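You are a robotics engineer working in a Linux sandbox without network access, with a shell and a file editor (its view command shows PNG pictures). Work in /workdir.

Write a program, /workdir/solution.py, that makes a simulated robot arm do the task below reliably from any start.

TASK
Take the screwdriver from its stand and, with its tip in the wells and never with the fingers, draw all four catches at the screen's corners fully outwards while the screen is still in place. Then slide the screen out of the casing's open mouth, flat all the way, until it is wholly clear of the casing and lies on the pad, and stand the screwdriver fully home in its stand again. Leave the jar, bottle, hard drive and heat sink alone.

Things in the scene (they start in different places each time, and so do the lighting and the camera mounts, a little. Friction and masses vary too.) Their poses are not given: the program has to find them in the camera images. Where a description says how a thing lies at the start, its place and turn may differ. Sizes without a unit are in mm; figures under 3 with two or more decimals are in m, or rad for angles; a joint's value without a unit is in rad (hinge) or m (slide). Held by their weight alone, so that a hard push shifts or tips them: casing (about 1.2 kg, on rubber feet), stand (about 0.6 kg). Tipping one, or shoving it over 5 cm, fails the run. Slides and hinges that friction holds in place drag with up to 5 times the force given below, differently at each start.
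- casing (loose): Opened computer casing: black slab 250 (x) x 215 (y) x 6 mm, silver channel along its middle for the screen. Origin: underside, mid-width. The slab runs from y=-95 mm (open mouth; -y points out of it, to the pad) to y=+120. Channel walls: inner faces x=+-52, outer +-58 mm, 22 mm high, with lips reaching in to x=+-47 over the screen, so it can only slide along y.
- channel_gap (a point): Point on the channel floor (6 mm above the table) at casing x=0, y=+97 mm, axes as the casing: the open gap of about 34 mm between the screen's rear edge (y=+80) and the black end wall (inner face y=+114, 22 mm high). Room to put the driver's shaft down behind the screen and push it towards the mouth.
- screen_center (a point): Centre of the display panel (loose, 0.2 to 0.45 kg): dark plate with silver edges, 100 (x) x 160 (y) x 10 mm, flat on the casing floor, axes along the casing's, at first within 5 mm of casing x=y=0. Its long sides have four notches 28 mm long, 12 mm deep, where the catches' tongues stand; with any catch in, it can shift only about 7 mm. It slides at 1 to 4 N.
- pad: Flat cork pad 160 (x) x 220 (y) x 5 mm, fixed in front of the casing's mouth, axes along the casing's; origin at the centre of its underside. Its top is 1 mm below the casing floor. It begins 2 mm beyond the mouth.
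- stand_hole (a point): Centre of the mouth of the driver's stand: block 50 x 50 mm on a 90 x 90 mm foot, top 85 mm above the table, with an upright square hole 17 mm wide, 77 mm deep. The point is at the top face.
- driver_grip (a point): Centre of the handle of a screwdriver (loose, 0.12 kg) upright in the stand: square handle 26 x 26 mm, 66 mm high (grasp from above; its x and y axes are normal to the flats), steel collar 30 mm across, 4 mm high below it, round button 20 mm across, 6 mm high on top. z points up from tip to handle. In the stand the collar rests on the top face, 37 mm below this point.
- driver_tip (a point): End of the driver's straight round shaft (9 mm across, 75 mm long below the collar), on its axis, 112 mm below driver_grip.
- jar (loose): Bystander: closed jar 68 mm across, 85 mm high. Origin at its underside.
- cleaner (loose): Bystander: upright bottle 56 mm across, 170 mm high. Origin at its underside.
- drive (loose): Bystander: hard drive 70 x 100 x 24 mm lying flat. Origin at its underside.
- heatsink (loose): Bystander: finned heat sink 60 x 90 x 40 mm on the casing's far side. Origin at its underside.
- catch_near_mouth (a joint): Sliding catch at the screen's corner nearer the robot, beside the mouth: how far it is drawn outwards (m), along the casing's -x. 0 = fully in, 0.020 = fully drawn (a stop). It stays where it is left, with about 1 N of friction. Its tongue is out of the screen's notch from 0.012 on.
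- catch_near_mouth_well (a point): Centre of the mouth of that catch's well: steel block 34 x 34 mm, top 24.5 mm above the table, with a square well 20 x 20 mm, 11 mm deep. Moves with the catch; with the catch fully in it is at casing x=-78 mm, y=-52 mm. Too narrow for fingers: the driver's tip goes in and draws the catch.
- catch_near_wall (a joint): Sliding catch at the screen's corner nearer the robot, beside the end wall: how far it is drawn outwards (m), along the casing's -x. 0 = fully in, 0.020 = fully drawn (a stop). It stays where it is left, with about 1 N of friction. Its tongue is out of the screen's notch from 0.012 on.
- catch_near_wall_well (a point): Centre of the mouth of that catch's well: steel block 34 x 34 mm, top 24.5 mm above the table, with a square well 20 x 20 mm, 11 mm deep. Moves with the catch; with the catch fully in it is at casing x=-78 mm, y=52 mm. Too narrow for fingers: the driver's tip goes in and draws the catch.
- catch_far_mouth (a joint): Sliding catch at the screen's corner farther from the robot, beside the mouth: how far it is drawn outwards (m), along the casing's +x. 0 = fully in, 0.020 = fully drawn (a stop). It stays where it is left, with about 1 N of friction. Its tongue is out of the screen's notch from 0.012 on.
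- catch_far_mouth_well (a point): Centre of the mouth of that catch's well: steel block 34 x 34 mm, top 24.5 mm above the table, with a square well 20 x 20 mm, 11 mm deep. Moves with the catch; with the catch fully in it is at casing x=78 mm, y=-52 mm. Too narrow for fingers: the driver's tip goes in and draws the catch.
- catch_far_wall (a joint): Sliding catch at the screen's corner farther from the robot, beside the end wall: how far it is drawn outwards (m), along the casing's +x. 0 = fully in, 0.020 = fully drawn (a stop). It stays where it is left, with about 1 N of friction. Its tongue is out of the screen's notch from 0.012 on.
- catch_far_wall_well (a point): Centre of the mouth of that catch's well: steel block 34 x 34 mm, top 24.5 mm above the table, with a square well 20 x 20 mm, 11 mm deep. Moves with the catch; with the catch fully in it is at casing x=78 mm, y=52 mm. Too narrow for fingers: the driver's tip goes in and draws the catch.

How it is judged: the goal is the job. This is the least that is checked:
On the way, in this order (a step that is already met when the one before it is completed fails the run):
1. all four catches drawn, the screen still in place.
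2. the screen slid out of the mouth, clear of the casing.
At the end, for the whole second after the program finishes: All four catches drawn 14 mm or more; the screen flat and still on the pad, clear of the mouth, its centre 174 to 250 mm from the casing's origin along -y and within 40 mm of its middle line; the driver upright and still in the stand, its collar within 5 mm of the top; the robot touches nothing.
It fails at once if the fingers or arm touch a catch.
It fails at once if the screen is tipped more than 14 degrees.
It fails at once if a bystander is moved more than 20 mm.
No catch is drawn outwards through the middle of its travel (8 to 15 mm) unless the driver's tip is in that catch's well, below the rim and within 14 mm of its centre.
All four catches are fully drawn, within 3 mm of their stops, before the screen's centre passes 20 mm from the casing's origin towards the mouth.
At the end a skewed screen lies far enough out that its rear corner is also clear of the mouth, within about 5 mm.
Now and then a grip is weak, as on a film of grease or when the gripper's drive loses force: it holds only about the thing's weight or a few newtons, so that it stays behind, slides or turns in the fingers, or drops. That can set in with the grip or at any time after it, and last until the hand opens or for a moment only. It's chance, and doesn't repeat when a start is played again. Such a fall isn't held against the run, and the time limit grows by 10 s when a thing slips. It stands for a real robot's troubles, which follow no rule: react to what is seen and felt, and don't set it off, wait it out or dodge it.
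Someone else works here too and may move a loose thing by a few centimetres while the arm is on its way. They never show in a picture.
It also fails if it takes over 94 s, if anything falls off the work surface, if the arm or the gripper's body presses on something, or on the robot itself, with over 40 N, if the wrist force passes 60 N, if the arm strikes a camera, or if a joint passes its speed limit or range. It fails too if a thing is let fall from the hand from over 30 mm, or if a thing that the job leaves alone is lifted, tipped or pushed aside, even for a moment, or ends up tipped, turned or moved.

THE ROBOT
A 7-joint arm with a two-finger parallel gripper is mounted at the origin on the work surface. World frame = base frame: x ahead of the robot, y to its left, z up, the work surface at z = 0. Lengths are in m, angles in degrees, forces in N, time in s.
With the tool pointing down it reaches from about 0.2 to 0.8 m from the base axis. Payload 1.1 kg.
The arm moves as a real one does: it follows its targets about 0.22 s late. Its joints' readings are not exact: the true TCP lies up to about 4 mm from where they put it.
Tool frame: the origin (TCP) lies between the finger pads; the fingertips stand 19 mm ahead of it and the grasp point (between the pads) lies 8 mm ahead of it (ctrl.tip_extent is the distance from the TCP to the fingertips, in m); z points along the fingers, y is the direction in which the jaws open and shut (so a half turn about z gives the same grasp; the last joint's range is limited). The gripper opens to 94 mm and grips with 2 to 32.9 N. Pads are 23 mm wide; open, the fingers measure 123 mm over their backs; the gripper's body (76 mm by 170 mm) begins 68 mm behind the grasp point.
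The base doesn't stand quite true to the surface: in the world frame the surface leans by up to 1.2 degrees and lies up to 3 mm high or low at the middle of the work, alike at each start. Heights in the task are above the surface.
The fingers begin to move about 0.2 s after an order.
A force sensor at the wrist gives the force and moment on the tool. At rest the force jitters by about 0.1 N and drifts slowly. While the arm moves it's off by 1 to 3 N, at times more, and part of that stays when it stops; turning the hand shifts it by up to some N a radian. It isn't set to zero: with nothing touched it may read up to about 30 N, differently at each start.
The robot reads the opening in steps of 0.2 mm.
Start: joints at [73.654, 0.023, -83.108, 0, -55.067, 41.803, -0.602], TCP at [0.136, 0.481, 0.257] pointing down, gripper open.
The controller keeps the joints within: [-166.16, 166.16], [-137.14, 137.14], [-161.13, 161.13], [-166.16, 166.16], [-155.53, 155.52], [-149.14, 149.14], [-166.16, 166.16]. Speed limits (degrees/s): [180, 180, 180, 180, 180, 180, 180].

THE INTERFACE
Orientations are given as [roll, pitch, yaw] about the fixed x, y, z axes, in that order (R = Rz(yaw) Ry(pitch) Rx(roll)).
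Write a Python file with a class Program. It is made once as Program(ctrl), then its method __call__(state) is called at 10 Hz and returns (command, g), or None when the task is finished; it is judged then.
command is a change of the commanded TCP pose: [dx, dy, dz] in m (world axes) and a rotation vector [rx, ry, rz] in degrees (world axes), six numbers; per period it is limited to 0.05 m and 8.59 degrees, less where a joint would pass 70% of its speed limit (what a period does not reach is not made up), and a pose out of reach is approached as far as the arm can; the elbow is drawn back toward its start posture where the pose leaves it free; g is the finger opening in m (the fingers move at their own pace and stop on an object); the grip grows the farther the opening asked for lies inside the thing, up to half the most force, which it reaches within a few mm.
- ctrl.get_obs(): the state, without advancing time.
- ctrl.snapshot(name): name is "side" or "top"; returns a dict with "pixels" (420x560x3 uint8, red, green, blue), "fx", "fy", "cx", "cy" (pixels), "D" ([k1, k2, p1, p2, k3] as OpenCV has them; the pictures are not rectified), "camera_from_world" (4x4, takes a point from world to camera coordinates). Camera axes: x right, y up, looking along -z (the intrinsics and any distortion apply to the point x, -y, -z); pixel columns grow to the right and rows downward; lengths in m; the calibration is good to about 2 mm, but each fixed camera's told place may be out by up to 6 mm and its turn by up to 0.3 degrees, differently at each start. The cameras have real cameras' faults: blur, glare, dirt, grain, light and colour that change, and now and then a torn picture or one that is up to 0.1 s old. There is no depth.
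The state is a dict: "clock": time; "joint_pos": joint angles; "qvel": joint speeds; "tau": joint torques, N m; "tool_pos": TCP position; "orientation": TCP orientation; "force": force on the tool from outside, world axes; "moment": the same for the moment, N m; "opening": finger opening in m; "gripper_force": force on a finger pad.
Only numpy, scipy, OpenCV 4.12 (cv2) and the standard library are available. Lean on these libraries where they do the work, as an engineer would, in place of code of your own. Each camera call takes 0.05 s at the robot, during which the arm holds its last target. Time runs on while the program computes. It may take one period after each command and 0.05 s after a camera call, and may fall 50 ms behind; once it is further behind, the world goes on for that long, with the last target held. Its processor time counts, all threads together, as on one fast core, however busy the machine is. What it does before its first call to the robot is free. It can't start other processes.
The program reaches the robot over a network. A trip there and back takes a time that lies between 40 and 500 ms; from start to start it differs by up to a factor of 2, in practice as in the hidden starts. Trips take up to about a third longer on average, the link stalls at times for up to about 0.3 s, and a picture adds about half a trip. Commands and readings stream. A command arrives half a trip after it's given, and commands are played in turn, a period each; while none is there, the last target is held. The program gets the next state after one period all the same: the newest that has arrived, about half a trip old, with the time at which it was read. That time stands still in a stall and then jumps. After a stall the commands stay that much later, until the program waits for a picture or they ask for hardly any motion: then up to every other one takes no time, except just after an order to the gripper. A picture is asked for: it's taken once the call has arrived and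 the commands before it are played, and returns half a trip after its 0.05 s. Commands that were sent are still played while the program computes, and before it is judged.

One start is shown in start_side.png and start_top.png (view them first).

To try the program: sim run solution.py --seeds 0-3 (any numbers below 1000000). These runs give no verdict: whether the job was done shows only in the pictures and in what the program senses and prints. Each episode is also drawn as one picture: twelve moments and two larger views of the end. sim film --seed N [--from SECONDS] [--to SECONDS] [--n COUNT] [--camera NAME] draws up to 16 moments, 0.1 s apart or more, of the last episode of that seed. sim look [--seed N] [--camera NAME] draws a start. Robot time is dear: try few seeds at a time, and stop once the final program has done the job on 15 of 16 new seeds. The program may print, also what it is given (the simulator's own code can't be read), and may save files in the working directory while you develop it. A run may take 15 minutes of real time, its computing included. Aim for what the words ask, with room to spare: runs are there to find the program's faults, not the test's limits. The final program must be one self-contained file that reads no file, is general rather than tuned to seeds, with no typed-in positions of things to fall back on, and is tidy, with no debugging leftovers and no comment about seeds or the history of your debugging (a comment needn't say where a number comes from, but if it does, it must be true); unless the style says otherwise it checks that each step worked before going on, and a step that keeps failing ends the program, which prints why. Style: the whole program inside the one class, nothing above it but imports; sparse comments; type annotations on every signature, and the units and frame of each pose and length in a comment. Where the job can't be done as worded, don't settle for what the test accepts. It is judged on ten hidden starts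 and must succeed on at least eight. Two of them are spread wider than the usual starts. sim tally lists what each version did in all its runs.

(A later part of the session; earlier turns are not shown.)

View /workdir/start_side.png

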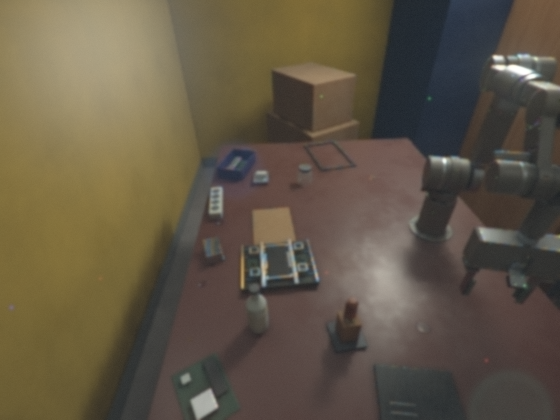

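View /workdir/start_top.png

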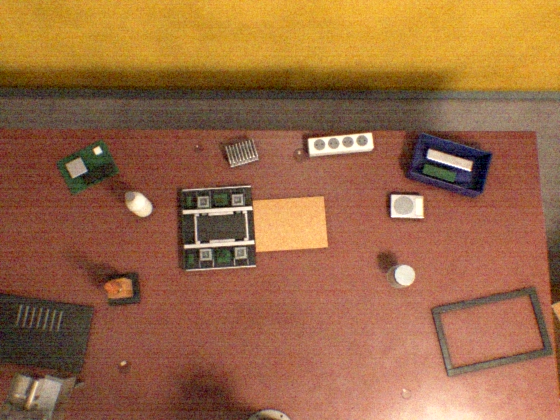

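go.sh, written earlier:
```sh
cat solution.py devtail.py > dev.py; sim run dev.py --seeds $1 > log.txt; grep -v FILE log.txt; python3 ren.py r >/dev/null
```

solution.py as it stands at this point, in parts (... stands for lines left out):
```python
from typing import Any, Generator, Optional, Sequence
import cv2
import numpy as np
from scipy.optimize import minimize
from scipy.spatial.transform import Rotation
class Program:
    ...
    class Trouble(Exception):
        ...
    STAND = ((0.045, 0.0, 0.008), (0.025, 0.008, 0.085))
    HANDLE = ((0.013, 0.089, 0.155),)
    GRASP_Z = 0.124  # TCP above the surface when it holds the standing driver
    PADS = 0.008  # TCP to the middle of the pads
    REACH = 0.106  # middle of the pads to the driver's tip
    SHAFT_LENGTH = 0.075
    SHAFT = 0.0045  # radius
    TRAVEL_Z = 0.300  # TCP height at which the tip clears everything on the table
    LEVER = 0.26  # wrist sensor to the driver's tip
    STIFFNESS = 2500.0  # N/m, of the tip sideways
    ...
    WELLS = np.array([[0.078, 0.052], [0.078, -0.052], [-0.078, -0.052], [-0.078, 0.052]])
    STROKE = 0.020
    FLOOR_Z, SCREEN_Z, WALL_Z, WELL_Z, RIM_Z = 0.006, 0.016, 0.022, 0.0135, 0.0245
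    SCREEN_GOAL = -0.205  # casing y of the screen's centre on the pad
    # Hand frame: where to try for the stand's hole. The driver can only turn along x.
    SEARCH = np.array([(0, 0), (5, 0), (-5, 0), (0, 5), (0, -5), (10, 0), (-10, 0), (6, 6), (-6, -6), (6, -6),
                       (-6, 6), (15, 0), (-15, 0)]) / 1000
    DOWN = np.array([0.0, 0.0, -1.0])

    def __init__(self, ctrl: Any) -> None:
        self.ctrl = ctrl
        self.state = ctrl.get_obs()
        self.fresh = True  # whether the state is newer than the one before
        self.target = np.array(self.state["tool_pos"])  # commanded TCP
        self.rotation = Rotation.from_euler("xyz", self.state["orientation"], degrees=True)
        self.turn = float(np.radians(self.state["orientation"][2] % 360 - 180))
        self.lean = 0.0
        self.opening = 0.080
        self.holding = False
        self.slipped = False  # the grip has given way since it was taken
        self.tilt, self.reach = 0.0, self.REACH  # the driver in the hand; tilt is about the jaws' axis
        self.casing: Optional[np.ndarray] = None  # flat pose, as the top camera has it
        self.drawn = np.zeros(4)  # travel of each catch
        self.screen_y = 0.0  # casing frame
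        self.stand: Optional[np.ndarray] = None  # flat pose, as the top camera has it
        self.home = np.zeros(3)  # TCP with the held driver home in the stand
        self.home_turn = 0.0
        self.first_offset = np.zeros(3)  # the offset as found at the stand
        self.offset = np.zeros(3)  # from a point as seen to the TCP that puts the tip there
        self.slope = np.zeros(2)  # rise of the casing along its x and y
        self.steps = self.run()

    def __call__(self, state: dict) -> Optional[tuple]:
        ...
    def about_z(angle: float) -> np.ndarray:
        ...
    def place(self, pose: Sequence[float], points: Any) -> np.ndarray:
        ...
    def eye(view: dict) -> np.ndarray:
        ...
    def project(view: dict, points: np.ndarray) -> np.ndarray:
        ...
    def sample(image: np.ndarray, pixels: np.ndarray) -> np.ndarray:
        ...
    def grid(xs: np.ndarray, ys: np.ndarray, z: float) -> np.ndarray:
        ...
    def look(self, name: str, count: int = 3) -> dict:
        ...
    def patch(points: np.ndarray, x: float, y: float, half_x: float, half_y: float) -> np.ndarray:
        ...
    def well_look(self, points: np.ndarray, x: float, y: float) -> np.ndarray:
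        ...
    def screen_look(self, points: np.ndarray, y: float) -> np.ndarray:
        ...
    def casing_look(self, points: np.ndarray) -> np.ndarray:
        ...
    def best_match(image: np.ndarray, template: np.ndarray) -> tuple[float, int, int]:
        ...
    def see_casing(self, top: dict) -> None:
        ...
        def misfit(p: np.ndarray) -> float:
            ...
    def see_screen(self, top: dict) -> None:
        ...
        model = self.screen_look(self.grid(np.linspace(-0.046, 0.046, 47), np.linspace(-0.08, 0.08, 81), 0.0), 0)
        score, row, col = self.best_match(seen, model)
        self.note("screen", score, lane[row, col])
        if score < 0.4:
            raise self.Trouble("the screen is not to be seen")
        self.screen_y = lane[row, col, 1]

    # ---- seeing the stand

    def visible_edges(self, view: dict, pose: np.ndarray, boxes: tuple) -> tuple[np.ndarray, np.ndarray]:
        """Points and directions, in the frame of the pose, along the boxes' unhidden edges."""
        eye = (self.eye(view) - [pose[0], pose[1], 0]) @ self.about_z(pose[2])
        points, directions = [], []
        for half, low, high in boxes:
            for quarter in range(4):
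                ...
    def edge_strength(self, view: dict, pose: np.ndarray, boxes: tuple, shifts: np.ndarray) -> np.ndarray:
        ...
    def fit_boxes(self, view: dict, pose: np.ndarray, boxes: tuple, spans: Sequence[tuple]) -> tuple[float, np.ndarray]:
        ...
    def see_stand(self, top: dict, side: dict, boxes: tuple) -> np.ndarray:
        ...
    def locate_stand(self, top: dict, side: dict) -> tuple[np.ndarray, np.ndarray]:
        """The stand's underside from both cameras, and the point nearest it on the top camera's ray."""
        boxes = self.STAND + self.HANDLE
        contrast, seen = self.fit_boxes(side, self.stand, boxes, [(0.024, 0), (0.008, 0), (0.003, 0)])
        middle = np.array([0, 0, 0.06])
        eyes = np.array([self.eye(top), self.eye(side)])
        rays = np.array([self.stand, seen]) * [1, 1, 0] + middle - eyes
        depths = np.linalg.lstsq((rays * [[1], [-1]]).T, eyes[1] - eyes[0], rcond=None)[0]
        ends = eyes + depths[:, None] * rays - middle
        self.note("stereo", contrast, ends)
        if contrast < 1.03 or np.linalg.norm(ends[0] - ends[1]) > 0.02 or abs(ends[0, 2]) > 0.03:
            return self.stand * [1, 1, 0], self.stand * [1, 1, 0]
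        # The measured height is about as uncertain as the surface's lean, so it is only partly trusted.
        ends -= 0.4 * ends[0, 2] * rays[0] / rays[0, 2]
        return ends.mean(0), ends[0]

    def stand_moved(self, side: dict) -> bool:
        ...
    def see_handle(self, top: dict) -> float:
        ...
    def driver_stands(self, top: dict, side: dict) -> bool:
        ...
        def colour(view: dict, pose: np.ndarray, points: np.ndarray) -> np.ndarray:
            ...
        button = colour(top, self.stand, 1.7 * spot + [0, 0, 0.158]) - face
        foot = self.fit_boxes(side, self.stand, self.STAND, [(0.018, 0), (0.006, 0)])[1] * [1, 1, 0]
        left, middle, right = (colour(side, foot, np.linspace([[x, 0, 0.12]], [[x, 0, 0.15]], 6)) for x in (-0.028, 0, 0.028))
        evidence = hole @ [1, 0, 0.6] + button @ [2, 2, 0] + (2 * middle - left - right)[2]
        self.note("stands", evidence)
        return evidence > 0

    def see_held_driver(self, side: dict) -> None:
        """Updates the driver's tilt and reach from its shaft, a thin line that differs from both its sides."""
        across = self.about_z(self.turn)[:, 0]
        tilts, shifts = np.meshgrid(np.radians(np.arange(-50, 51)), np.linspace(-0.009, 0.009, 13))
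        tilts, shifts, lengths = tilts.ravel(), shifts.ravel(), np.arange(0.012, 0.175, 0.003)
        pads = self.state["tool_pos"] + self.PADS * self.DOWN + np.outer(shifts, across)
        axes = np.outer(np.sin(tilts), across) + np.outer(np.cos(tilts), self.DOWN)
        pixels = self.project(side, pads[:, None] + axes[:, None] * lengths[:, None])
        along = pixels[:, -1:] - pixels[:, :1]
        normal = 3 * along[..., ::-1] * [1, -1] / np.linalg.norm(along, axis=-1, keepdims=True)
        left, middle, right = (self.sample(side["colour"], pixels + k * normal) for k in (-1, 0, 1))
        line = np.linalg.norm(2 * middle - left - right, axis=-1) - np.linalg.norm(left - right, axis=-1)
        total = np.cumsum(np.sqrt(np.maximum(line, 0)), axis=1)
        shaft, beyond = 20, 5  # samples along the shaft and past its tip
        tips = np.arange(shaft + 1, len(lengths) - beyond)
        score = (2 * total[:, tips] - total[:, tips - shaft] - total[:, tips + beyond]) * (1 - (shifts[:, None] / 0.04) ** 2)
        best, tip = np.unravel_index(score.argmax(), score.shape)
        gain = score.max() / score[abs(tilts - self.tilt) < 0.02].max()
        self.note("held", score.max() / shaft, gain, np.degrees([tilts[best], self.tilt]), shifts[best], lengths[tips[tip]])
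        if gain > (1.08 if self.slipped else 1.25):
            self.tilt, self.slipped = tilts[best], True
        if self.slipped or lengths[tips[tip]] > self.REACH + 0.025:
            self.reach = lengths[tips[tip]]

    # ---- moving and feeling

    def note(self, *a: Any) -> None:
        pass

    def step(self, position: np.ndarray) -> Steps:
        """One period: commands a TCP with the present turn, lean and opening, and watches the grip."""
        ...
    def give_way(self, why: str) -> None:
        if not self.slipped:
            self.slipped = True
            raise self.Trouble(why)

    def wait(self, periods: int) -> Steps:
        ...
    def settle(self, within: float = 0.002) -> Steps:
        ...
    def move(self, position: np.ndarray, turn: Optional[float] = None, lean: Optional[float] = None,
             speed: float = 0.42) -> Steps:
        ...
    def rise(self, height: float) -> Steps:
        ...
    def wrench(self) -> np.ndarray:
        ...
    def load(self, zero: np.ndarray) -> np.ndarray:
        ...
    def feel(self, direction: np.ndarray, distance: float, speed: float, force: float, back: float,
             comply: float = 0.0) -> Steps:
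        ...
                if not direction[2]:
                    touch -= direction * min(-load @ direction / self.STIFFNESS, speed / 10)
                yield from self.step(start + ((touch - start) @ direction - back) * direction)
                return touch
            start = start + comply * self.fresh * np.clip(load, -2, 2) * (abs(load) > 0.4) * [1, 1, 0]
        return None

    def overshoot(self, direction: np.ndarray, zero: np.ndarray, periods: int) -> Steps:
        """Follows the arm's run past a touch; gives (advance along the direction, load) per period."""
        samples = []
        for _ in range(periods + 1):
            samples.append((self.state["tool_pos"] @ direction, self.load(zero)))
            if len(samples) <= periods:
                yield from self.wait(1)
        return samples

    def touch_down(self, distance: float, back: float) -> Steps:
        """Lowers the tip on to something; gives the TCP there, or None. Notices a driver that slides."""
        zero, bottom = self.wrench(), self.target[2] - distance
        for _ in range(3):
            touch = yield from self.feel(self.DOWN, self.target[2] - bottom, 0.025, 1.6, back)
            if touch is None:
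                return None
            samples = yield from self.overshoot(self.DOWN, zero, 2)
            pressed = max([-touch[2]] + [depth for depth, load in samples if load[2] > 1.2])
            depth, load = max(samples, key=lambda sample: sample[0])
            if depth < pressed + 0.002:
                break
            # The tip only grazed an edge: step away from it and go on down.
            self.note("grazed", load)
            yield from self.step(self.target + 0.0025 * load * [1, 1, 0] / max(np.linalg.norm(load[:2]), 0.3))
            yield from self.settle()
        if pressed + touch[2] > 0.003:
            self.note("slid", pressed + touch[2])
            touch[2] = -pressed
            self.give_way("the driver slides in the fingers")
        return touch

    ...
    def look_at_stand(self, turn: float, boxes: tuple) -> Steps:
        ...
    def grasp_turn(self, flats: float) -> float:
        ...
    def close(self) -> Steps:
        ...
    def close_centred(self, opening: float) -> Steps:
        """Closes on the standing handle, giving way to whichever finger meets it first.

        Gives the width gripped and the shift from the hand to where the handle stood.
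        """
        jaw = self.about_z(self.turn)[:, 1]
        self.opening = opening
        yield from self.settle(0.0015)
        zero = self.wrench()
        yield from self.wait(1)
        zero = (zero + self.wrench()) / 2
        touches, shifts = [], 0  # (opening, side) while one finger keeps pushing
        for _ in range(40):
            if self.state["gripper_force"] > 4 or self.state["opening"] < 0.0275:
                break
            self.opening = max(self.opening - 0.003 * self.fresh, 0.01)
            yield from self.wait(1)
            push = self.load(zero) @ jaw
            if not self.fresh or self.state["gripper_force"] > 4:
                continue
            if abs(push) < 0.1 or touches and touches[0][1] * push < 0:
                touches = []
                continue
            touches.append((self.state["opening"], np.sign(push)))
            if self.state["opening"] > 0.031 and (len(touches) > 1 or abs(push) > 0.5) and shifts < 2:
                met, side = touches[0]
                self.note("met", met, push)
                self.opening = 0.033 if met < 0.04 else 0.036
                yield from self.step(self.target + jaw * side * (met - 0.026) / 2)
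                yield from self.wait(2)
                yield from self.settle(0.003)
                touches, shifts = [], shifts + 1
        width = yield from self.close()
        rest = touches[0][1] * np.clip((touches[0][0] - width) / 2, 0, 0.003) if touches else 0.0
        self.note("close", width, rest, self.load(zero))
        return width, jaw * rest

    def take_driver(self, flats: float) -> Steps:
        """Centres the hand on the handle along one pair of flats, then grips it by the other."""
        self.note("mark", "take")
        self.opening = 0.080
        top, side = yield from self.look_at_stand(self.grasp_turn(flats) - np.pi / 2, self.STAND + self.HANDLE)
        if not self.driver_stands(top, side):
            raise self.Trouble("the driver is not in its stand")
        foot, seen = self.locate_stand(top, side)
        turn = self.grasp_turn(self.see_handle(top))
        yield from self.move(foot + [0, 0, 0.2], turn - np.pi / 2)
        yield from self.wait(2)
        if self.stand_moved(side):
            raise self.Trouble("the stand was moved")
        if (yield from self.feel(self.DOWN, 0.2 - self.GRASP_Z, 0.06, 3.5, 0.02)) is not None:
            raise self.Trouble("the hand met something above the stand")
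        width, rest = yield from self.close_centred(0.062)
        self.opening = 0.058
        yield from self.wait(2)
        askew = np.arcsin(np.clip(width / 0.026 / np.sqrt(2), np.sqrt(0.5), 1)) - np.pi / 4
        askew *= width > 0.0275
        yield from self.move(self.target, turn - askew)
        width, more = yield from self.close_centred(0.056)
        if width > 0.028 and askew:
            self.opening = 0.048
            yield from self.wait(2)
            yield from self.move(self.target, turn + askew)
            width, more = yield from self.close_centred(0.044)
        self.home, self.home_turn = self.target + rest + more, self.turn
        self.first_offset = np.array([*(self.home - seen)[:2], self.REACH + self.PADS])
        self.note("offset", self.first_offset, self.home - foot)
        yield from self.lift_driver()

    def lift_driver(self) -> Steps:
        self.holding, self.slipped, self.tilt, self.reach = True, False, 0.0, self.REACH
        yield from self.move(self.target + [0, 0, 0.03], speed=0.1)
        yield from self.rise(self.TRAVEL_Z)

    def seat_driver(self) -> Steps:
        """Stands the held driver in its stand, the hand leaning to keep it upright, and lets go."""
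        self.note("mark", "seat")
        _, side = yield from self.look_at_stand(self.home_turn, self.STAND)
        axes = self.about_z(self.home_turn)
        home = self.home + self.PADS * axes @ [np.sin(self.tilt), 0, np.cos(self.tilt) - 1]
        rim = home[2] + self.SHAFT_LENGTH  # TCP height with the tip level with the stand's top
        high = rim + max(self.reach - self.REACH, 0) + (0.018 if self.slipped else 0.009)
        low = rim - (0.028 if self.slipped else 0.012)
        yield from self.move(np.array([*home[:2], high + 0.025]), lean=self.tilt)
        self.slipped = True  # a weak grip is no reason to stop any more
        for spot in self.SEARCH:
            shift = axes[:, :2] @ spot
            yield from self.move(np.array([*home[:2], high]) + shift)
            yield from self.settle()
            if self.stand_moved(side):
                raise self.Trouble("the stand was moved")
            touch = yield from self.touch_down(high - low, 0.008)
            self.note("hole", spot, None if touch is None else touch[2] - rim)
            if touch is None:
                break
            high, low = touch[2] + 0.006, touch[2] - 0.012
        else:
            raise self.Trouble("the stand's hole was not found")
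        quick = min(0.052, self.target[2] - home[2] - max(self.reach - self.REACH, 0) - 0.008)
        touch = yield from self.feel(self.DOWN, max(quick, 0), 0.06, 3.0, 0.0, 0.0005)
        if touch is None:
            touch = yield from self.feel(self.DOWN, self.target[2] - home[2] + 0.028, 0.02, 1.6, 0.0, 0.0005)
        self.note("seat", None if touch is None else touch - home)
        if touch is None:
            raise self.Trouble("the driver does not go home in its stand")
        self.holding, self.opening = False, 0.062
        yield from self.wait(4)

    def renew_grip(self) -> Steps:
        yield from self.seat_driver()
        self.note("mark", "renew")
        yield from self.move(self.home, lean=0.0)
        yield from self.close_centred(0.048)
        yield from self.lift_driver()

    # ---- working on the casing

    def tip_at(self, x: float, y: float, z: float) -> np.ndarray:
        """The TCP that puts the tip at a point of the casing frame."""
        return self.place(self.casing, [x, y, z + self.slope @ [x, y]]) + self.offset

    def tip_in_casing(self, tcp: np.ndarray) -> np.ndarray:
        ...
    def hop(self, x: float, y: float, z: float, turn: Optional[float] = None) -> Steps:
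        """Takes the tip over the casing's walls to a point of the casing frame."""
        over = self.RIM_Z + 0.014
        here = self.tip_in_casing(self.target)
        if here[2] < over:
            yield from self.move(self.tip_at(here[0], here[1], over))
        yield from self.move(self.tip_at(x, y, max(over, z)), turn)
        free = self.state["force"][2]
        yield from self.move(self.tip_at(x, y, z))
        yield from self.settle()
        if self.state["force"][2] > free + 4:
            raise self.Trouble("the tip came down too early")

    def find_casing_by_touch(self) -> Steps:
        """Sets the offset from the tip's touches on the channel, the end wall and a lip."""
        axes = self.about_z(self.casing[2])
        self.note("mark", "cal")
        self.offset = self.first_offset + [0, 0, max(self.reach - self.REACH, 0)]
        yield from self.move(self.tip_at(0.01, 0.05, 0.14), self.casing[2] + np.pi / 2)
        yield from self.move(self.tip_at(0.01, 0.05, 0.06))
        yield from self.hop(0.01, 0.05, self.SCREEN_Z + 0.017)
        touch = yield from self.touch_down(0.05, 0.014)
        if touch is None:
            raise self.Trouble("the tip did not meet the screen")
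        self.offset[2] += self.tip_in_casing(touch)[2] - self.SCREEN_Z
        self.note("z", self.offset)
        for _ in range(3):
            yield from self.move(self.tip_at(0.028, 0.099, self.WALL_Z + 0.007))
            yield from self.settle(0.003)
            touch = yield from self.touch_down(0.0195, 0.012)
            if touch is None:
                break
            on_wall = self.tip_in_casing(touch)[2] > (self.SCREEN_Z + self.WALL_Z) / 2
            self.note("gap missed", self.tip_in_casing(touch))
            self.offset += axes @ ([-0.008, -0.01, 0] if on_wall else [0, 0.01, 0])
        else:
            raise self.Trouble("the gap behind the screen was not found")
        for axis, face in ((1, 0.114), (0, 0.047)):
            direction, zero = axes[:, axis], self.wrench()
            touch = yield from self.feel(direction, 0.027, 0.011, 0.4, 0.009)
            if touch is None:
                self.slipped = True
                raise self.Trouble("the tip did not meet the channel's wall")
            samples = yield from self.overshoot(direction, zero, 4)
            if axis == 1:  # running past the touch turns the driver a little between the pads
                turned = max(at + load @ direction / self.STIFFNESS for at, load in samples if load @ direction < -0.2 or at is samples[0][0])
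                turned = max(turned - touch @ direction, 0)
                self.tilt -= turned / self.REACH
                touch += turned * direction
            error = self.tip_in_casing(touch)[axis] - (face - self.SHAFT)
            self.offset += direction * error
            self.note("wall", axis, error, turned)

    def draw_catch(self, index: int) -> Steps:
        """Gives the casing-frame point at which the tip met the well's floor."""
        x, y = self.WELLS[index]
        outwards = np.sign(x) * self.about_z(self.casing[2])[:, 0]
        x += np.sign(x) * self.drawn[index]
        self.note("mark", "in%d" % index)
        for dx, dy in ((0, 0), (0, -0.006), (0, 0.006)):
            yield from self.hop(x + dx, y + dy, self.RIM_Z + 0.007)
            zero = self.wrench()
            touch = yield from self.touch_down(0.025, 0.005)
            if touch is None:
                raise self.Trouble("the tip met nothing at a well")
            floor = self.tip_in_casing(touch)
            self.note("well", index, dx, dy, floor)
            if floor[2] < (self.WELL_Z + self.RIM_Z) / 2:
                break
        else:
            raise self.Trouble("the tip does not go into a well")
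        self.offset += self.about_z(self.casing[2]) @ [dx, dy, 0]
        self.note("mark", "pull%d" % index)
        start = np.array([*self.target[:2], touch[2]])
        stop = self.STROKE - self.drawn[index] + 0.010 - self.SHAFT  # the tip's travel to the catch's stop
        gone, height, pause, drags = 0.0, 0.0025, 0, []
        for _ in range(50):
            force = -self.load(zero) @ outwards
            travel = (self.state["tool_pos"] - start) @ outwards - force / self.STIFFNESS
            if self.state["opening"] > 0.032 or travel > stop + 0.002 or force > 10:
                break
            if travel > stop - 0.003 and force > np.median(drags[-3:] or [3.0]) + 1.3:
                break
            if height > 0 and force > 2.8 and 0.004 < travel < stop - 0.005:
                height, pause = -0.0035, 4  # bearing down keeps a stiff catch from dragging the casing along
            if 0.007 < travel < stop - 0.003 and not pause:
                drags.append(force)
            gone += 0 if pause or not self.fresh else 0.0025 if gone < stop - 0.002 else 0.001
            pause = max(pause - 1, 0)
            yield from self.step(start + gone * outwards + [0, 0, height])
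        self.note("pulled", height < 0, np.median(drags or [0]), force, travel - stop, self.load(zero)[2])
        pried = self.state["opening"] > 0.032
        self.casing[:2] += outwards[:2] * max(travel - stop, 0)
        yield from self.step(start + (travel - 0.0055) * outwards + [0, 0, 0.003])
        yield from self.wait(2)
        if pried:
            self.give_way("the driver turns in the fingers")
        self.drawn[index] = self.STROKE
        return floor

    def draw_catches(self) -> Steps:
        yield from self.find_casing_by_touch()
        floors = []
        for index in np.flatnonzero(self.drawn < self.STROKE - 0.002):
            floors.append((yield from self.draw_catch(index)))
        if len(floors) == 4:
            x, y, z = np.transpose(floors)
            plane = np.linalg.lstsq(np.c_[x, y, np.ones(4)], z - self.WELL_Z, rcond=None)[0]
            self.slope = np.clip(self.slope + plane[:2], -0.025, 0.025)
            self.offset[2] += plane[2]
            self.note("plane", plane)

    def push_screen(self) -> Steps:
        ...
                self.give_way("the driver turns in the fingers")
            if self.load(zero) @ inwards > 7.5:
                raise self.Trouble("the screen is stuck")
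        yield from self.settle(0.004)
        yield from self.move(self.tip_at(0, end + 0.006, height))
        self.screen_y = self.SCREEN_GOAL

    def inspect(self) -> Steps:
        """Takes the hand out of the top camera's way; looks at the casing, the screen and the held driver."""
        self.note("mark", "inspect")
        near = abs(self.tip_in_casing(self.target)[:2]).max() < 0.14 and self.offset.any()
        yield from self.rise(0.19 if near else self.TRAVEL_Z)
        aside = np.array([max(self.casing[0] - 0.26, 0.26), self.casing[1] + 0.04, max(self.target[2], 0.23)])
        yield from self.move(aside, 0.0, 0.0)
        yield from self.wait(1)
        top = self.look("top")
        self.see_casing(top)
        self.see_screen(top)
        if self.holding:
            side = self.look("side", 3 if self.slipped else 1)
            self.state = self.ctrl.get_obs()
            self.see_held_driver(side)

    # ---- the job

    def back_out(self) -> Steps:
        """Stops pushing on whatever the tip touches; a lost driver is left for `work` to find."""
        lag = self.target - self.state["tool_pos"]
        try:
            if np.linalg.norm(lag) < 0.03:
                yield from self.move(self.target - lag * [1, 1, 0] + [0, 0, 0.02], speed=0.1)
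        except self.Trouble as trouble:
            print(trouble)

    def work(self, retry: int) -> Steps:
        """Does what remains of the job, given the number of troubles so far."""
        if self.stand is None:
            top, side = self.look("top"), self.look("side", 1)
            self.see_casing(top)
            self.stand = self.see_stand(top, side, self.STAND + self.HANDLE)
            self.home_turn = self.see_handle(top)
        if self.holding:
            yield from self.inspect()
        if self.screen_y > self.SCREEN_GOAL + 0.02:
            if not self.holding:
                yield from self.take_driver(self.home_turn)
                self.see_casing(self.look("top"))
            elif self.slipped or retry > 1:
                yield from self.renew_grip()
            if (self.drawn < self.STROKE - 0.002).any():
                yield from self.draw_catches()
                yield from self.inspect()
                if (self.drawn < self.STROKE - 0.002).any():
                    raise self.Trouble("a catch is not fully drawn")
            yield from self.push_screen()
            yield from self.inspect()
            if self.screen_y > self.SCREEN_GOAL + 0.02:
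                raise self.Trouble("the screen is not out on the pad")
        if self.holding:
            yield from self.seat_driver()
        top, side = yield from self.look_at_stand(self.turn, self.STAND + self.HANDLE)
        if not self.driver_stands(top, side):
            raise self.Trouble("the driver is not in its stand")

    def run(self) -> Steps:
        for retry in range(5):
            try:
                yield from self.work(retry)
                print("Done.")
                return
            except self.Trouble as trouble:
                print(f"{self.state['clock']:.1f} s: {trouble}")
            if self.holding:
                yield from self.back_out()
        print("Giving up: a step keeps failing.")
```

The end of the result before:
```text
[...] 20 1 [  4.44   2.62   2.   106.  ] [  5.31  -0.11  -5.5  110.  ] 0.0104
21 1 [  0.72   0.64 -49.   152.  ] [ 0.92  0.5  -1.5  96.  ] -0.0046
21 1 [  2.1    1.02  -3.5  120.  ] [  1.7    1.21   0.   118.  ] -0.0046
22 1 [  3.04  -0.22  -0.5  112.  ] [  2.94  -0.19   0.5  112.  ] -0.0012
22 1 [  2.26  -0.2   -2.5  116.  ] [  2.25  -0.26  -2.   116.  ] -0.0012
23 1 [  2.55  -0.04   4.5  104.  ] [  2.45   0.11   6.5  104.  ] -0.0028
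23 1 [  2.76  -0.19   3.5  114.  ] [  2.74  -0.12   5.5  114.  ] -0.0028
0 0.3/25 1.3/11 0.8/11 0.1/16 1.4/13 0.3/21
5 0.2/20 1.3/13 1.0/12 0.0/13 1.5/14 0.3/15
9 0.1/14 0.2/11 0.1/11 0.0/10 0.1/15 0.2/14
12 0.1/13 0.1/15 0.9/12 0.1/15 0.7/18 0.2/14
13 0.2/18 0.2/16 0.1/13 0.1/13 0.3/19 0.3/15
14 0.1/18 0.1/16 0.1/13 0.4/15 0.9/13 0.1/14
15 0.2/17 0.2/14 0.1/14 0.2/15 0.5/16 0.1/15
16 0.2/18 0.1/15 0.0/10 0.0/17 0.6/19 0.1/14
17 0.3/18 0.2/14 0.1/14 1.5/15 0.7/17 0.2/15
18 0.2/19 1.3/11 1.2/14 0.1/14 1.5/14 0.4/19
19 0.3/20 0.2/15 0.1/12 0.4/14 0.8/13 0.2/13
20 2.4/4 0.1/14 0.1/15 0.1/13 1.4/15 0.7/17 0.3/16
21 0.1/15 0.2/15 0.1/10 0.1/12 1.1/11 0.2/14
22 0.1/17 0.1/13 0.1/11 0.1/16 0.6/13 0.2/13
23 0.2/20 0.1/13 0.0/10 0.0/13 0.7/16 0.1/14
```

```bash
cd /workdir; cp solution.py v7.py; python3 - <<'E'
s=open('solution.py').read()
def between(a,b,new):
    global s
    i=s.index(a); j=s.index(b,i) if b else len(s); s=s[:i]+new+s[j:]
def rep(a,b):
    global s
    assert a in s,a; s=s.replace(a,b)
between("    def see_held_driver","    # ---- moving and feeling",'''    def see_held_driver(self, side: dict) -> None:
        """Updates the driver's tilt and reach from its shaft, a thin line that differs from both its sides."""
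        tilts, lengths = np.radians(np.arange(-40, 40.1, 0.5)), np.arange(0.048, 0.16, 0.002)
        pads = self.state["tool_pos"] + self.PADS * self.DOWN + [self.side_error, 0, 0]
        axes = np.outer(np.sin(tilts), self.about_z(self.turn)[:, 0]) + np.outer(np.cos(tilts), self.DOWN)
        pixels = self.project(side, pads + axes[:, None] * lengths[:, None])
        along = pixels[:, -1:] - pixels[:, :1]
        normal = 3 * along[..., ::-1] * [1, -1] / np.linalg.norm(along, axis=-1, keepdims=True)
        left, middle, right = (self.sample(side["colour"], pixels + k * normal) for k in (-1, 0, 1))
        line = np.linalg.norm(2 * middle - left - right, axis=-1) - np.linalg.norm(left - right, axis=-1)
        line = np.clip(cv2.GaussianBlur(line, (0, 0), 1.5), 0, 0.25)
        score = np.cumsum(line - np.percentile(line, 75) - 0.02, axis=1) * (lengths > 0.075)
        best, tip = np.unravel_index(score.argmax(), score.shape)
        self.note("held", score.max(), np.degrees([tilts[best], self.tilt]), lengths[tip])
        if score.max() < 0.8:
            return
        if abs(tilts[best] - self.tilt) > np.radians(4 if self.slipped else 7):
            self.tilt, self.slipped = tilts[best], True
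        if self.slipped or lengths[tip] > self.REACH + 0.025:
            self.reach, self.slipped = lengths[tip], True

''')
rep('''        """The stand's underside from both cameras, and the point nearest it on the top camera's ray."""''',
'''        """The centre of the stand's underside as the top camera and the side camera have it, at their joint height."""''')
rep("        return ends.mean(0), ends[0]\n","        return ends[0], ends[1]\n")
rep("        foot, seen = self.locate_stand(top, side)\n","        from_top, from_side = self.locate_stand(top, side)\n        foot = (from_top + from_side) / 2\n")
rep("*(self.home - seen)[:2], self.REACH + self.PADS])\n","*(self.home - from_top)[:2], self.REACH + self.PADS])\n        self.side_error = 0.7 * (from_side - self.home)[0]  # only partly carries over to other places\n        self.calibrated = False\n")
rep('''        self.slipped = False  # the grip has given way since it was taken
''','''        self.watching = False  # whether a grip that gives way interrupts the work
        self.slipped = False  # the grip has given way since it was taken
        self.doubts = 0  # troubles since the grip was taken
''')
rep('''        self.slope = np.zeros(2) ''','''        self.calibrated = False  # whether the offset has been felt out at the casing
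        self.side_error = 0.0  # along world x, of what the side camera sees
        self.slope = np.zeros(2) ''')
rep('''        if not self.slipped:
            self.slipped = True
            raise self.Trouble(why)
''','''        self.slipped = True
        if self.watching:
            self.watching = False
            raise self.Trouble(why)
''')
rep('''        if pressed + touch[2] > 0.003:
''','''        firm = max(load[2] for _, load in samples) > 7
        if pressed + touch[2] > (0.003 if firm else 0.0013):
''')
between("    def overshoot","    def touch_down",'''    def overshoot(self, direction: np.ndarray, zero: np.ndarray, periods: int) -> Steps:
        """Follows the arm's run past a touch; gives (advance along the direction, load) per period."""
        samples = [(self.state["tool_pos"] @ direction, self.load(zero))]
        for _ in range(periods):
            yield from self.wait(1)
            samples.append((self.state["tool_pos"] @ direction, self.load(zero)))
        return samples

''')
rep('''        touches, shifts = [], 0  # (opening, side) while one finger keeps pushing
''','''        touches = []  # (opening, side) while one finger keeps pushing
        centres = []  # the handle's centre at each meeting; the fingers nudge it, so it is met again
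''')
rep("abs(push) > 0.5) and shifts < 2:","abs(push) > 0.5) and len(centres) < 2:")
rep('''                yield from self.step(self.target + jaw * side * (met - 0.026) / 2)
''','''                centres.append(self.target + jaw * side * (met - 0.026) / 2)
                yield from self.step(centres[-1])
''')
rep("touches, shifts = [], shifts + 1","touches = []")
rep('''        rest = touches[0][1] * np.clip((touches[0][0] - width) / 2, 0, 0.003) if touches else 0.0
        self.note("close", width, rest, self.load(zero))
        return width, jaw * rest
''','''        if touches:
            centres.append(self.target + jaw * touches[0][1] * np.clip((touches[0][0] - width) / 2, 0, 0.003))
        rest = (centres[0] + centres[-1]) / 2 - self.target if centres else np.zeros(3)
        self.note("close", width, rest @ jaw, self.load(zero))
        return width, rest
''')
between("    def lift_driver","    def seat_driver",'''    def lift_driver(self) -> Steps:
        """Draws the gripped driver out of the stand; a grip that fails at once is taken anew on the spot."""
        seated = self.target
        for _ in range(3):
            self.holding, self.watching, self.slipped, self.doubts = True, True, False, 0
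            self.tilt, self.reach = 0.0, self.REACH
            try:
                yield from self.move(seated + [0, 0, 0.025], speed=0.08)
                break
            except self.Trouble as trouble:
                self.report(trouble)
            self.holding, self.opening = False, 0.05
            yield from self.wait(3)
            yield from self.move(seated)
            yield from self.settle()
            yield from self.close()
        else:
            raise self.Trouble("the fingers do not hold the driver")
        yield from self.rise(self.TRAVEL_Z)

''')
between("    def seat_driver","        quick = min",'''    def seat_driver(self, side: dict) -> Steps:
        """Stands the held driver in the stand just seen, the hand leaning to keep it upright, and lets go."""
        self.note("mark", "seat")
        axes = self.about_z(self.home_turn)
        from_pads = self.PADS * axes @ [np.sin(self.tilt), 0, np.cos(self.tilt) - 1]
        home = self.home + from_pads
        rim = home[2] + self.SHAFT_LENGTH  # TCP height with the tip level with the stand's top
        high = rim + max(self.reach - self.REACH, 0) + (0.016 if self.slipped else 0.009)
        low = rim - (0.028 if self.slipped else 0.012)
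        yield from self.move(np.array([*home[:2], high + 0.025]), lean=self.tilt)
        for spot in self.SEARCH if self.doubts else self.SEARCH[:5]:
            yield from self.move(np.array([*(home[:2] + axes[:2, :2] @ spot), high]))
            yield from self.settle(0.003)
            if self.stand_moved(side):
                raise self.Trouble("the stand was moved")
            touch = yield from self.touch_down(high - low, 0.008)
            self.note("hole", spot, None if touch is None else touch[2] - rim)
            if touch is None:
                break
            high, low = touch[2] + 0.006, touch[2] - 0.012
        else:
            raise self.Trouble("the stand's hole was not found")
''')
between("        self.holding, self.opening = False, 0.062","    # ---- working on the casing",'''        self.holding, self.opening = False, 0.056
        self.home[:2] = (self.target - from_pads)[:2]
        yield from self.wait(4)

    def renew_grip(self) -> Steps:
        self.watching = False
        _, side = yield from self.look_at_stand(self.home_turn, self.STAND)
        yield from self.seat_driver(side)
        self.note("mark", "renew")
        yield from self.move(self.home, lean=0.0)
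        yield from self.settle(0.003)
        yield from self.close()
        yield from self.lift_driver()

''')
rep('''        if here[2] < over:
            yield from self.move(self.tip_at(here[0], here[1], over))
''','''        if here[2] < over:
            yield from self.move(self.tip_at(here[0], here[1], over))
        elif here[2] > 0.15:
            yield from self.move(self.tip_at(x, y, 0.15), turn)
            yield from self.move(self.tip_at(x, y, 0.06))
''')
rep('''        yield from self.move(self.tip_at(0.01, 0.05, 0.14), self.casing[2] + np.pi / 2)
        yield from self.move(self.tip_at(0.01, 0.05, 0.06))
        yield from self.hop(0.01, 0.05, self.SCREEN_Z + 0.017)
''','''        yield from self.hop(0.01, self.screen_y + 0.05, self.SCREEN_Z + 0.019, self.casing[2] + np.pi / 2)
''')
rep("touches on the channel, the end wall","touches on the screen, the end wall")
rep('''                turned = max(at + load @ direction / self.STIFFNESS for at, load in samples if load @ direction < -0.2 or at is samples[0][0])
                turned = max(turned - touch @ direction, 0)
''','''                reached = [at + load @ direction / self.STIFFNESS for at, load in samples if load @ direction < -0.2]
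                turned = max([*reached, touch @ direction]) - touch @ direction
''')
rep('''            self.note("wall", axis, error, turned)
''','''            self.note("wall", axis, error, turned)
        self.calibrated = True
''')
rep("                self.slipped = True\n                raise self.Trouble(\"the tip did not meet the channel","                raise self.Trouble(\"the tip did not meet the channel")
rep("            yield from self.hop(x + dx, y + dy, self.RIM_Z + 0.007)","            yield from self.hop(x, y + dy, self.RIM_Z + 0.007, self.casing[2] + np.pi / 2 if not dy else None)")
rep("for dx, dy in ((0, 0), (0, -0.006), (0, 0.006)):","for dy in (0, -0.006, 0.006):")
rep(" if not dy else None)",")")
rep('index, dx, dy, floor','index, 0, dy, floor')
rep("@ [dx, dy, 0]","@ [0, dy, 0]")
rep('''        yield from self.find_casing_by_touch()
        floors = []
        for index in np.flatnonzero(self.drawn < self.STROKE - 0.002):''','''        floors = []
        for index in self.catches_left():''')
between("    def inspect(","    # ---- the job",'''    def inspect(self) -> Steps:
        """Takes the hand out of the top camera's way and looks at the casing and the screen."""
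        self.note("mark", "inspect")
        near = abs(self.tip_in_casing(self.target)[:2]).max() < 0.14
        yield from self.rise(0.19 if near else self.TRAVEL_Z)
        aside = np.array([max(self.casing[0] - 0.26, 0.26), self.casing[1] + 0.04, max(self.target[2], 0.23)])
        yield from self.move(aside, 0.0, 0.0)
        yield from self.wait(1)
        self.see_work(self.look("top"))

''')
rep('''    # ---- seeing the stand
''','''    def see_work(self, top: dict) -> None:
        self.see_casing(top)
        self.see_screen(top)

    def catches_left(self) -> np.ndarray:
        return np.flatnonzero(self.drawn < self.STROKE - 0.002)

    def screen_out(self) -> bool:
        return self.screen_y < self.SCREEN_GOAL + 0.018

    # ---- seeing the stand
''')
between("    # ---- the job",None,'''    # ---- the job

    def report(self, trouble: Exception) -> None:
        print(f"At {self.state['clock']:.1f} s: {trouble}.")

    def take_stock(self) -> Steps:
        """After a trouble with the driver in hand: eases off, then looks at the work and at the grip."""
        self.watching, self.doubts = False, self.doubts + 1
        lag = self.target - self.state["tool_pos"]
        if np.linalg.norm(lag) < 0.035:
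            yield from self.move(self.target - lag * [1, 1, 0] + [0, 0, 0.015], speed=0.1)
        yield from self.inspect()
        side = self.look("side")
        self.state = self.ctrl.get_obs()
        self.see_held_driver(side)
        self.calibrated &= self.slipped and self.doubts == 1

    def work(self) -> Steps:
        """Does what remains of the job."""
        if self.stand is None:
            top, side = self.look("top"), self.look("side", 1)
            self.see_casing(top)
            self.stand = self.see_stand(top, side, self.STAND + self.HANDLE)
            self.home_turn = self.see_handle(top)
        if self.holding:
            yield from self.take_stock()
        if not self.screen_out():
            if not self.holding:
                yield from self.take_driver(self.home_turn)
                self.see_work(self.look("top"))
            elif self.slipped or self.doubts > 1:
                yield from self.renew_grip()
            self.watching = True
            if not self.calibrated:
                yield from self.find_casing_by_touch()
            if self.catches_left().size:
                yield from self.draw_catches()
                yield from self.inspect()
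                if self.catches_left().size:
                    raise self.Trouble("a catch is not fully drawn")
            yield from self.push_screen()
        if self.holding:
            self.watching = False
            top, side = yield from self.look_at_stand(self.home_turn, self.STAND)
            self.see_work(top)
            if not self.screen_out():
                raise self.Trouble("the screen is not out on the pad")
            yield from self.seat_driver(side)
        yield from self.rise(0.21)
        if self.state["clock"] < self.LAST_LOOK:
            top, side = yield from self.look_at_stand(self.turn, self.STAND + self.HANDLE)
            if not self.driver_stands(top, side):
                raise self.Trouble("the driver is not in its stand")

    def run(self) -> Steps:
        for _ in range(6):
            try:
                yield from self.work()
                print("Done.")
                return
            except self.Trouble as trouble:
                self.report(trouble)
        print("Giving up: a step keeps failing.")
''')
rep("    DOWN = np.array","    LAST_LOOK = 89.0  # s; later than this there is no time for a final look at the stand\n    DOWN = np.array")
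open('solution.py','w').write(s)
E
cat > f.sh <<'E'
grep -vE "FILE|well . 0 0 |plane|floor|drawn,| turn |stereo|stand \[|shift .* 0 0|moved \[-? ?0.(00[0-2].| +)| pulled | screen 0|printed| met | close | offset | z \[| stands |hole \[0. 0.\] None" log.txt
E
bash go.sh 15,20,24-31 >/dev/null; bash f.sh
```

```text
seed 15: ran (68.76 s, 0.57 s of it while the program computed)
  peaks (forces smoothed over 0.04 s; joint_speed as a share of its limit): {'wrist_N': 16.66, 'joint_speed': 0.44}
    0.0 casing [ 0.5329  0.0114 -0.3191] 0.9216 [1.5 1.5 0.5 1. ]
    14.8 casing [ 0.5329  0.0114 -0.3195] 0.9226 [1.5 1.5 0.5 1. ]
    23.4 wall 1 0.0045 0.0015
    25.4 wall 0 -0.0009 0.0015
    48.0 casing [ 0.5333  0.0113 -0.3194] 0.8841 [20.  20.  19.5 19.5]
    58.8 casing [ 0.534   0.0129 -0.3199] 0.8883 [20.  20.  19.5 19.5]
    64.4 seat [0.0005 0.0008 0.0004]
    Done.
seed 20: ran (71.48 s, 0.08 s of it while the program computed)
  peaks (forces smoothed over 0.04 s; joint_speed as a share of its limit): {'wrist_N': 15.58, 'joint_speed': 0.48}
    0.0 casing [0.5036 0.1001 0.0138] 0.9167 [4. 4. 3. 3.]
    17.5 casing [0.5036 0.1001 0.0138] 0.9211 [4. 4. 3. 3.]
    26.4 wall 1 -0.0002 0.0001
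    28.8 wall 0 0.0027 0.0001
    51.2 casing [0.5037 0.1001 0.0156] 0.8795 [20.  20.  19.5 19.5]
    61.6 casing [0.5037 0.1027 0.0163] 0.8779 [20.5 20.  20.  19.5]
    67.4 seat [0.0008 0.0003 0.0009]
    Done.
seed 24: ran (69.81 s, 0.09 s of it while the program computed)
  peaks (forces smoothed over 0.04 s; joint_speed as a share of its limit): {'wrist_N': 19.21, 'joint_speed': 0.49}
    0.0 casing [0.4982 0.0562 0.0051] 0.908 [1.  3.5 4.  1. ]
    15.8 casing [0.4982 0.0562 0.0045] 0.9189 [1.  3.5 4.  1. ]
    24.4 wall 1 0.0015 0.001
    26.7 wall 0 0.0013 0.001
    49.8 casing [0.498  0.0564 0.006 ] 0.8932 [20.  19.5 19.5 19. ]
    60.1 casing [0.4982 0.0568 0.0065] 0.8882 [20.  19.5 19.5 19.5]
    65.7 seat [0.0003 0.0006 0.0011]
    Done.
seed 25: ran (71.65 s, 0.15 s of it while the program computed)
  peaks (forces smoothed over 0.04 s; joint_speed as a share of its limit): {'wrist_N': 23.29, 'joint_speed': 0.5}
    0.0 casing [ 0.5269 -0.0189 -0.0923] 0.9191 [ 1.   1.   2.5 -0.5]
    14.3 casing [ 0.5269 -0.0188 -0.0909] 0.925 [ 1.   1.   2.5 -0.5]
    23.2 wall 1 0.0049 0.0015
    25.9 wall 0 0.0049 0.0015
    49.0 casing [ 0.5264 -0.0189 -0.0884] 0.8956 [19.5 19.5 19.  19. ]
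    59.4 casing [ 0.5266 -0.0172 -0.0879] 0.8999 [19.5 19.5 19.  19. ]
    62.8 grazed [ 0.8606  0.4665 -0.2248]
    67.3 seat [0.0027 0.0011 0.0006]
    Done.
seed 26: ran (73.58 s, 0.09 s of it while the program computed)
  peaks (forces smoothed over 0.04 s; joint_speed as a share of its limit): {'wrist_N': 13.72, 'joint_speed': 0.49}
    0.0 casing [0.5746 0.1909 0.1407] 0.8964 [3.5 4.5 2.5 3. ]
    16.4 casing [0.5746 0.1909 0.1395] 0.9179 [3.5 4.5 2.5 3. ]
    25.1 wall 1 0.0067 0.0008
    27.3 wall 0 0.0008 0.0008
    49.4 casing [0.5746 0.1909 0.1411] 0.8772 [18.5 19.5 19.5 20. ]
    60.4 casing [0.5745 0.1914 0.1402] 0.9171 [19.5 19.5 19.5 20. ]
    63.8 grazed [ 0.0357  0.1059 -0.1237]
    65.3 grazed [-0.5664  0.1332  0.004 ]
    69.4 seat [-0.0015  0.0019  0.001 ]
    Done.
seed 27: ran (66.58 s, 0.08 s of it while the program computed)
  peaks (forces smoothed over 0.04 s; joint_speed as a share of its limit): {'wrist_N': 18.49, 'joint_speed': 0.44}
    0.0 casing [ 0.6069 -0.0029 -0.12  ] 0.878 [1.  1.5 0.  4. ]
    12.1 casing [ 0.607  -0.0028 -0.1215] 0.8828 [1.  1.5 0.  4. ]
    20.8 wall 1 0.0 0.0016
    22.8 wall 0 -0.0015 0.0016
    46.2 casing [ 0.6066 -0.004  -0.1196] 0.8654 [20.  20.  19.5 19.5]
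    57.0 casing [ 0.6065 -0.0044 -0.1203] 0.8683 [20.  20.  19.5 19.5]
    62.5 seat [0.0006 0.0008 0.0004]
    Done.
seed 28: ran (66.3 s, 0.34 s of it while the program computed)
  peaks (forces smoothed over 0.04 s; joint_speed as a share of its limit): {'wrist_N': 18.76, 'joint_speed': 0.46}
    0.0 casing [ 0.6033  0.1421 -0.325 ] 0.9251 [5.  3.  1.5 0.5]
    3.6 stand shift 0.9533 1 0
    13.3 casing [ 0.6032  0.1421 -0.324 ] 0.9393 [5.  3.  1.  0.5]
    21.6 wall 1 -0.0008 0.0005
    23.8 wall 0 -0.001 0.0005
    45.4 casing [ 0.6034  0.1421 -0.3237] 0.9105 [20.  20.  19.5 19.5]
    56.0 casing [ 0.6039  0.1434 -0.3236] 0.9158 [20.  20.  19.5 20. ]
    61.9 seat [0.0003 0.0005 0.0007]
    Done.
seed 29: ran (67.38 s, 0.12 s of it while the program computed)
  peaks (forces smoothed over 0.04 s; joint_speed as a share of its limit): {'wrist_N': 19.13, 'joint_speed': 0.46}
    0.0 casing [ 0.5325  0.0844 -0.1612] 0.8711 [1.  4.5 0.5 2. ]
    3.9 stand shift 0.9861 1 0
    12.9 casing [ 0.5325  0.0845 -0.1622] 0.8823 [1. 5. 0. 2.]
    21.5 wall 1 0.0001 0.0006
    23.8 wall 0 0.0016 0.0006
    46.8 casing [ 0.5303  0.0865 -0.1568] 0.883 [20.  19.5 19.5 19. ]
    57.4 casing [ 0.5308  0.0887 -0.1564] 0.8973 [19.5 19.5 19.5 19. ]
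    59.6 stand shift 0.9921 1 0
    63.2 seat [ 0.0001  0.0006 -0.0001]
    Done.
seed 30: ran (71.61 s, 0.07 s of it while the program computed)
  peaks (forces smoothed over 0.04 s; joint_speed as a share of its limit): {'wrist_N': 23.75, 'joint_speed': 0.49}
    0.0 casing [0.5124 0.0671 0.0674] 0.8772 [0.5 1.  1.  1.5]
    14.0 casing [0.5123 0.0672 0.0646] 0.8378 [0.5 1.5 1.  1. ]
    23.8 wall 1 0.0041 0.0021
    26.3 wall 0 0.0031 0.0021
    50.8 casing [0.5125 0.0653 0.0665] 0.848 [20.  19.5 19.5 19.5]
    61.3 casing [0.5127 0.0643 0.0674] 0.8455 [19.5 19.5 19.5 19.5]
    67.4 seat [0.0003 0.0002 0.0002]
    Done.
seed 31: ran (67.65 s, 0.52 s of it while the program computed)
  peaks (forces smoothed over 0.04 s; joint_speed as a share of its limit): {'wrist_N': 15.34, 'joint_speed': 0.54}
    0.0 casing [ 0.5255  0.0222 -0.0222] 0.9036 [4.  3.  0.5 2. ]
    15.1 casing [ 0.5254  0.0224 -0.0222] 0.926 [4.  3.  0.5 2. ]
    23.2 wall 1 0.0027 0.0005
    25.2 wall 0 -0.0014 0.0005
    47.4 casing [ 0.5255  0.0235 -0.0223] 0.8967 [20.  20.  20.  19.5]
    57.8 casing [ 0.5255  0.0243 -0.0214] 0.9263 [20.  20.  20.5 19.5]
    63.5 seat [0.0003 0.0007 0.0004]
    Done.
10 run
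```

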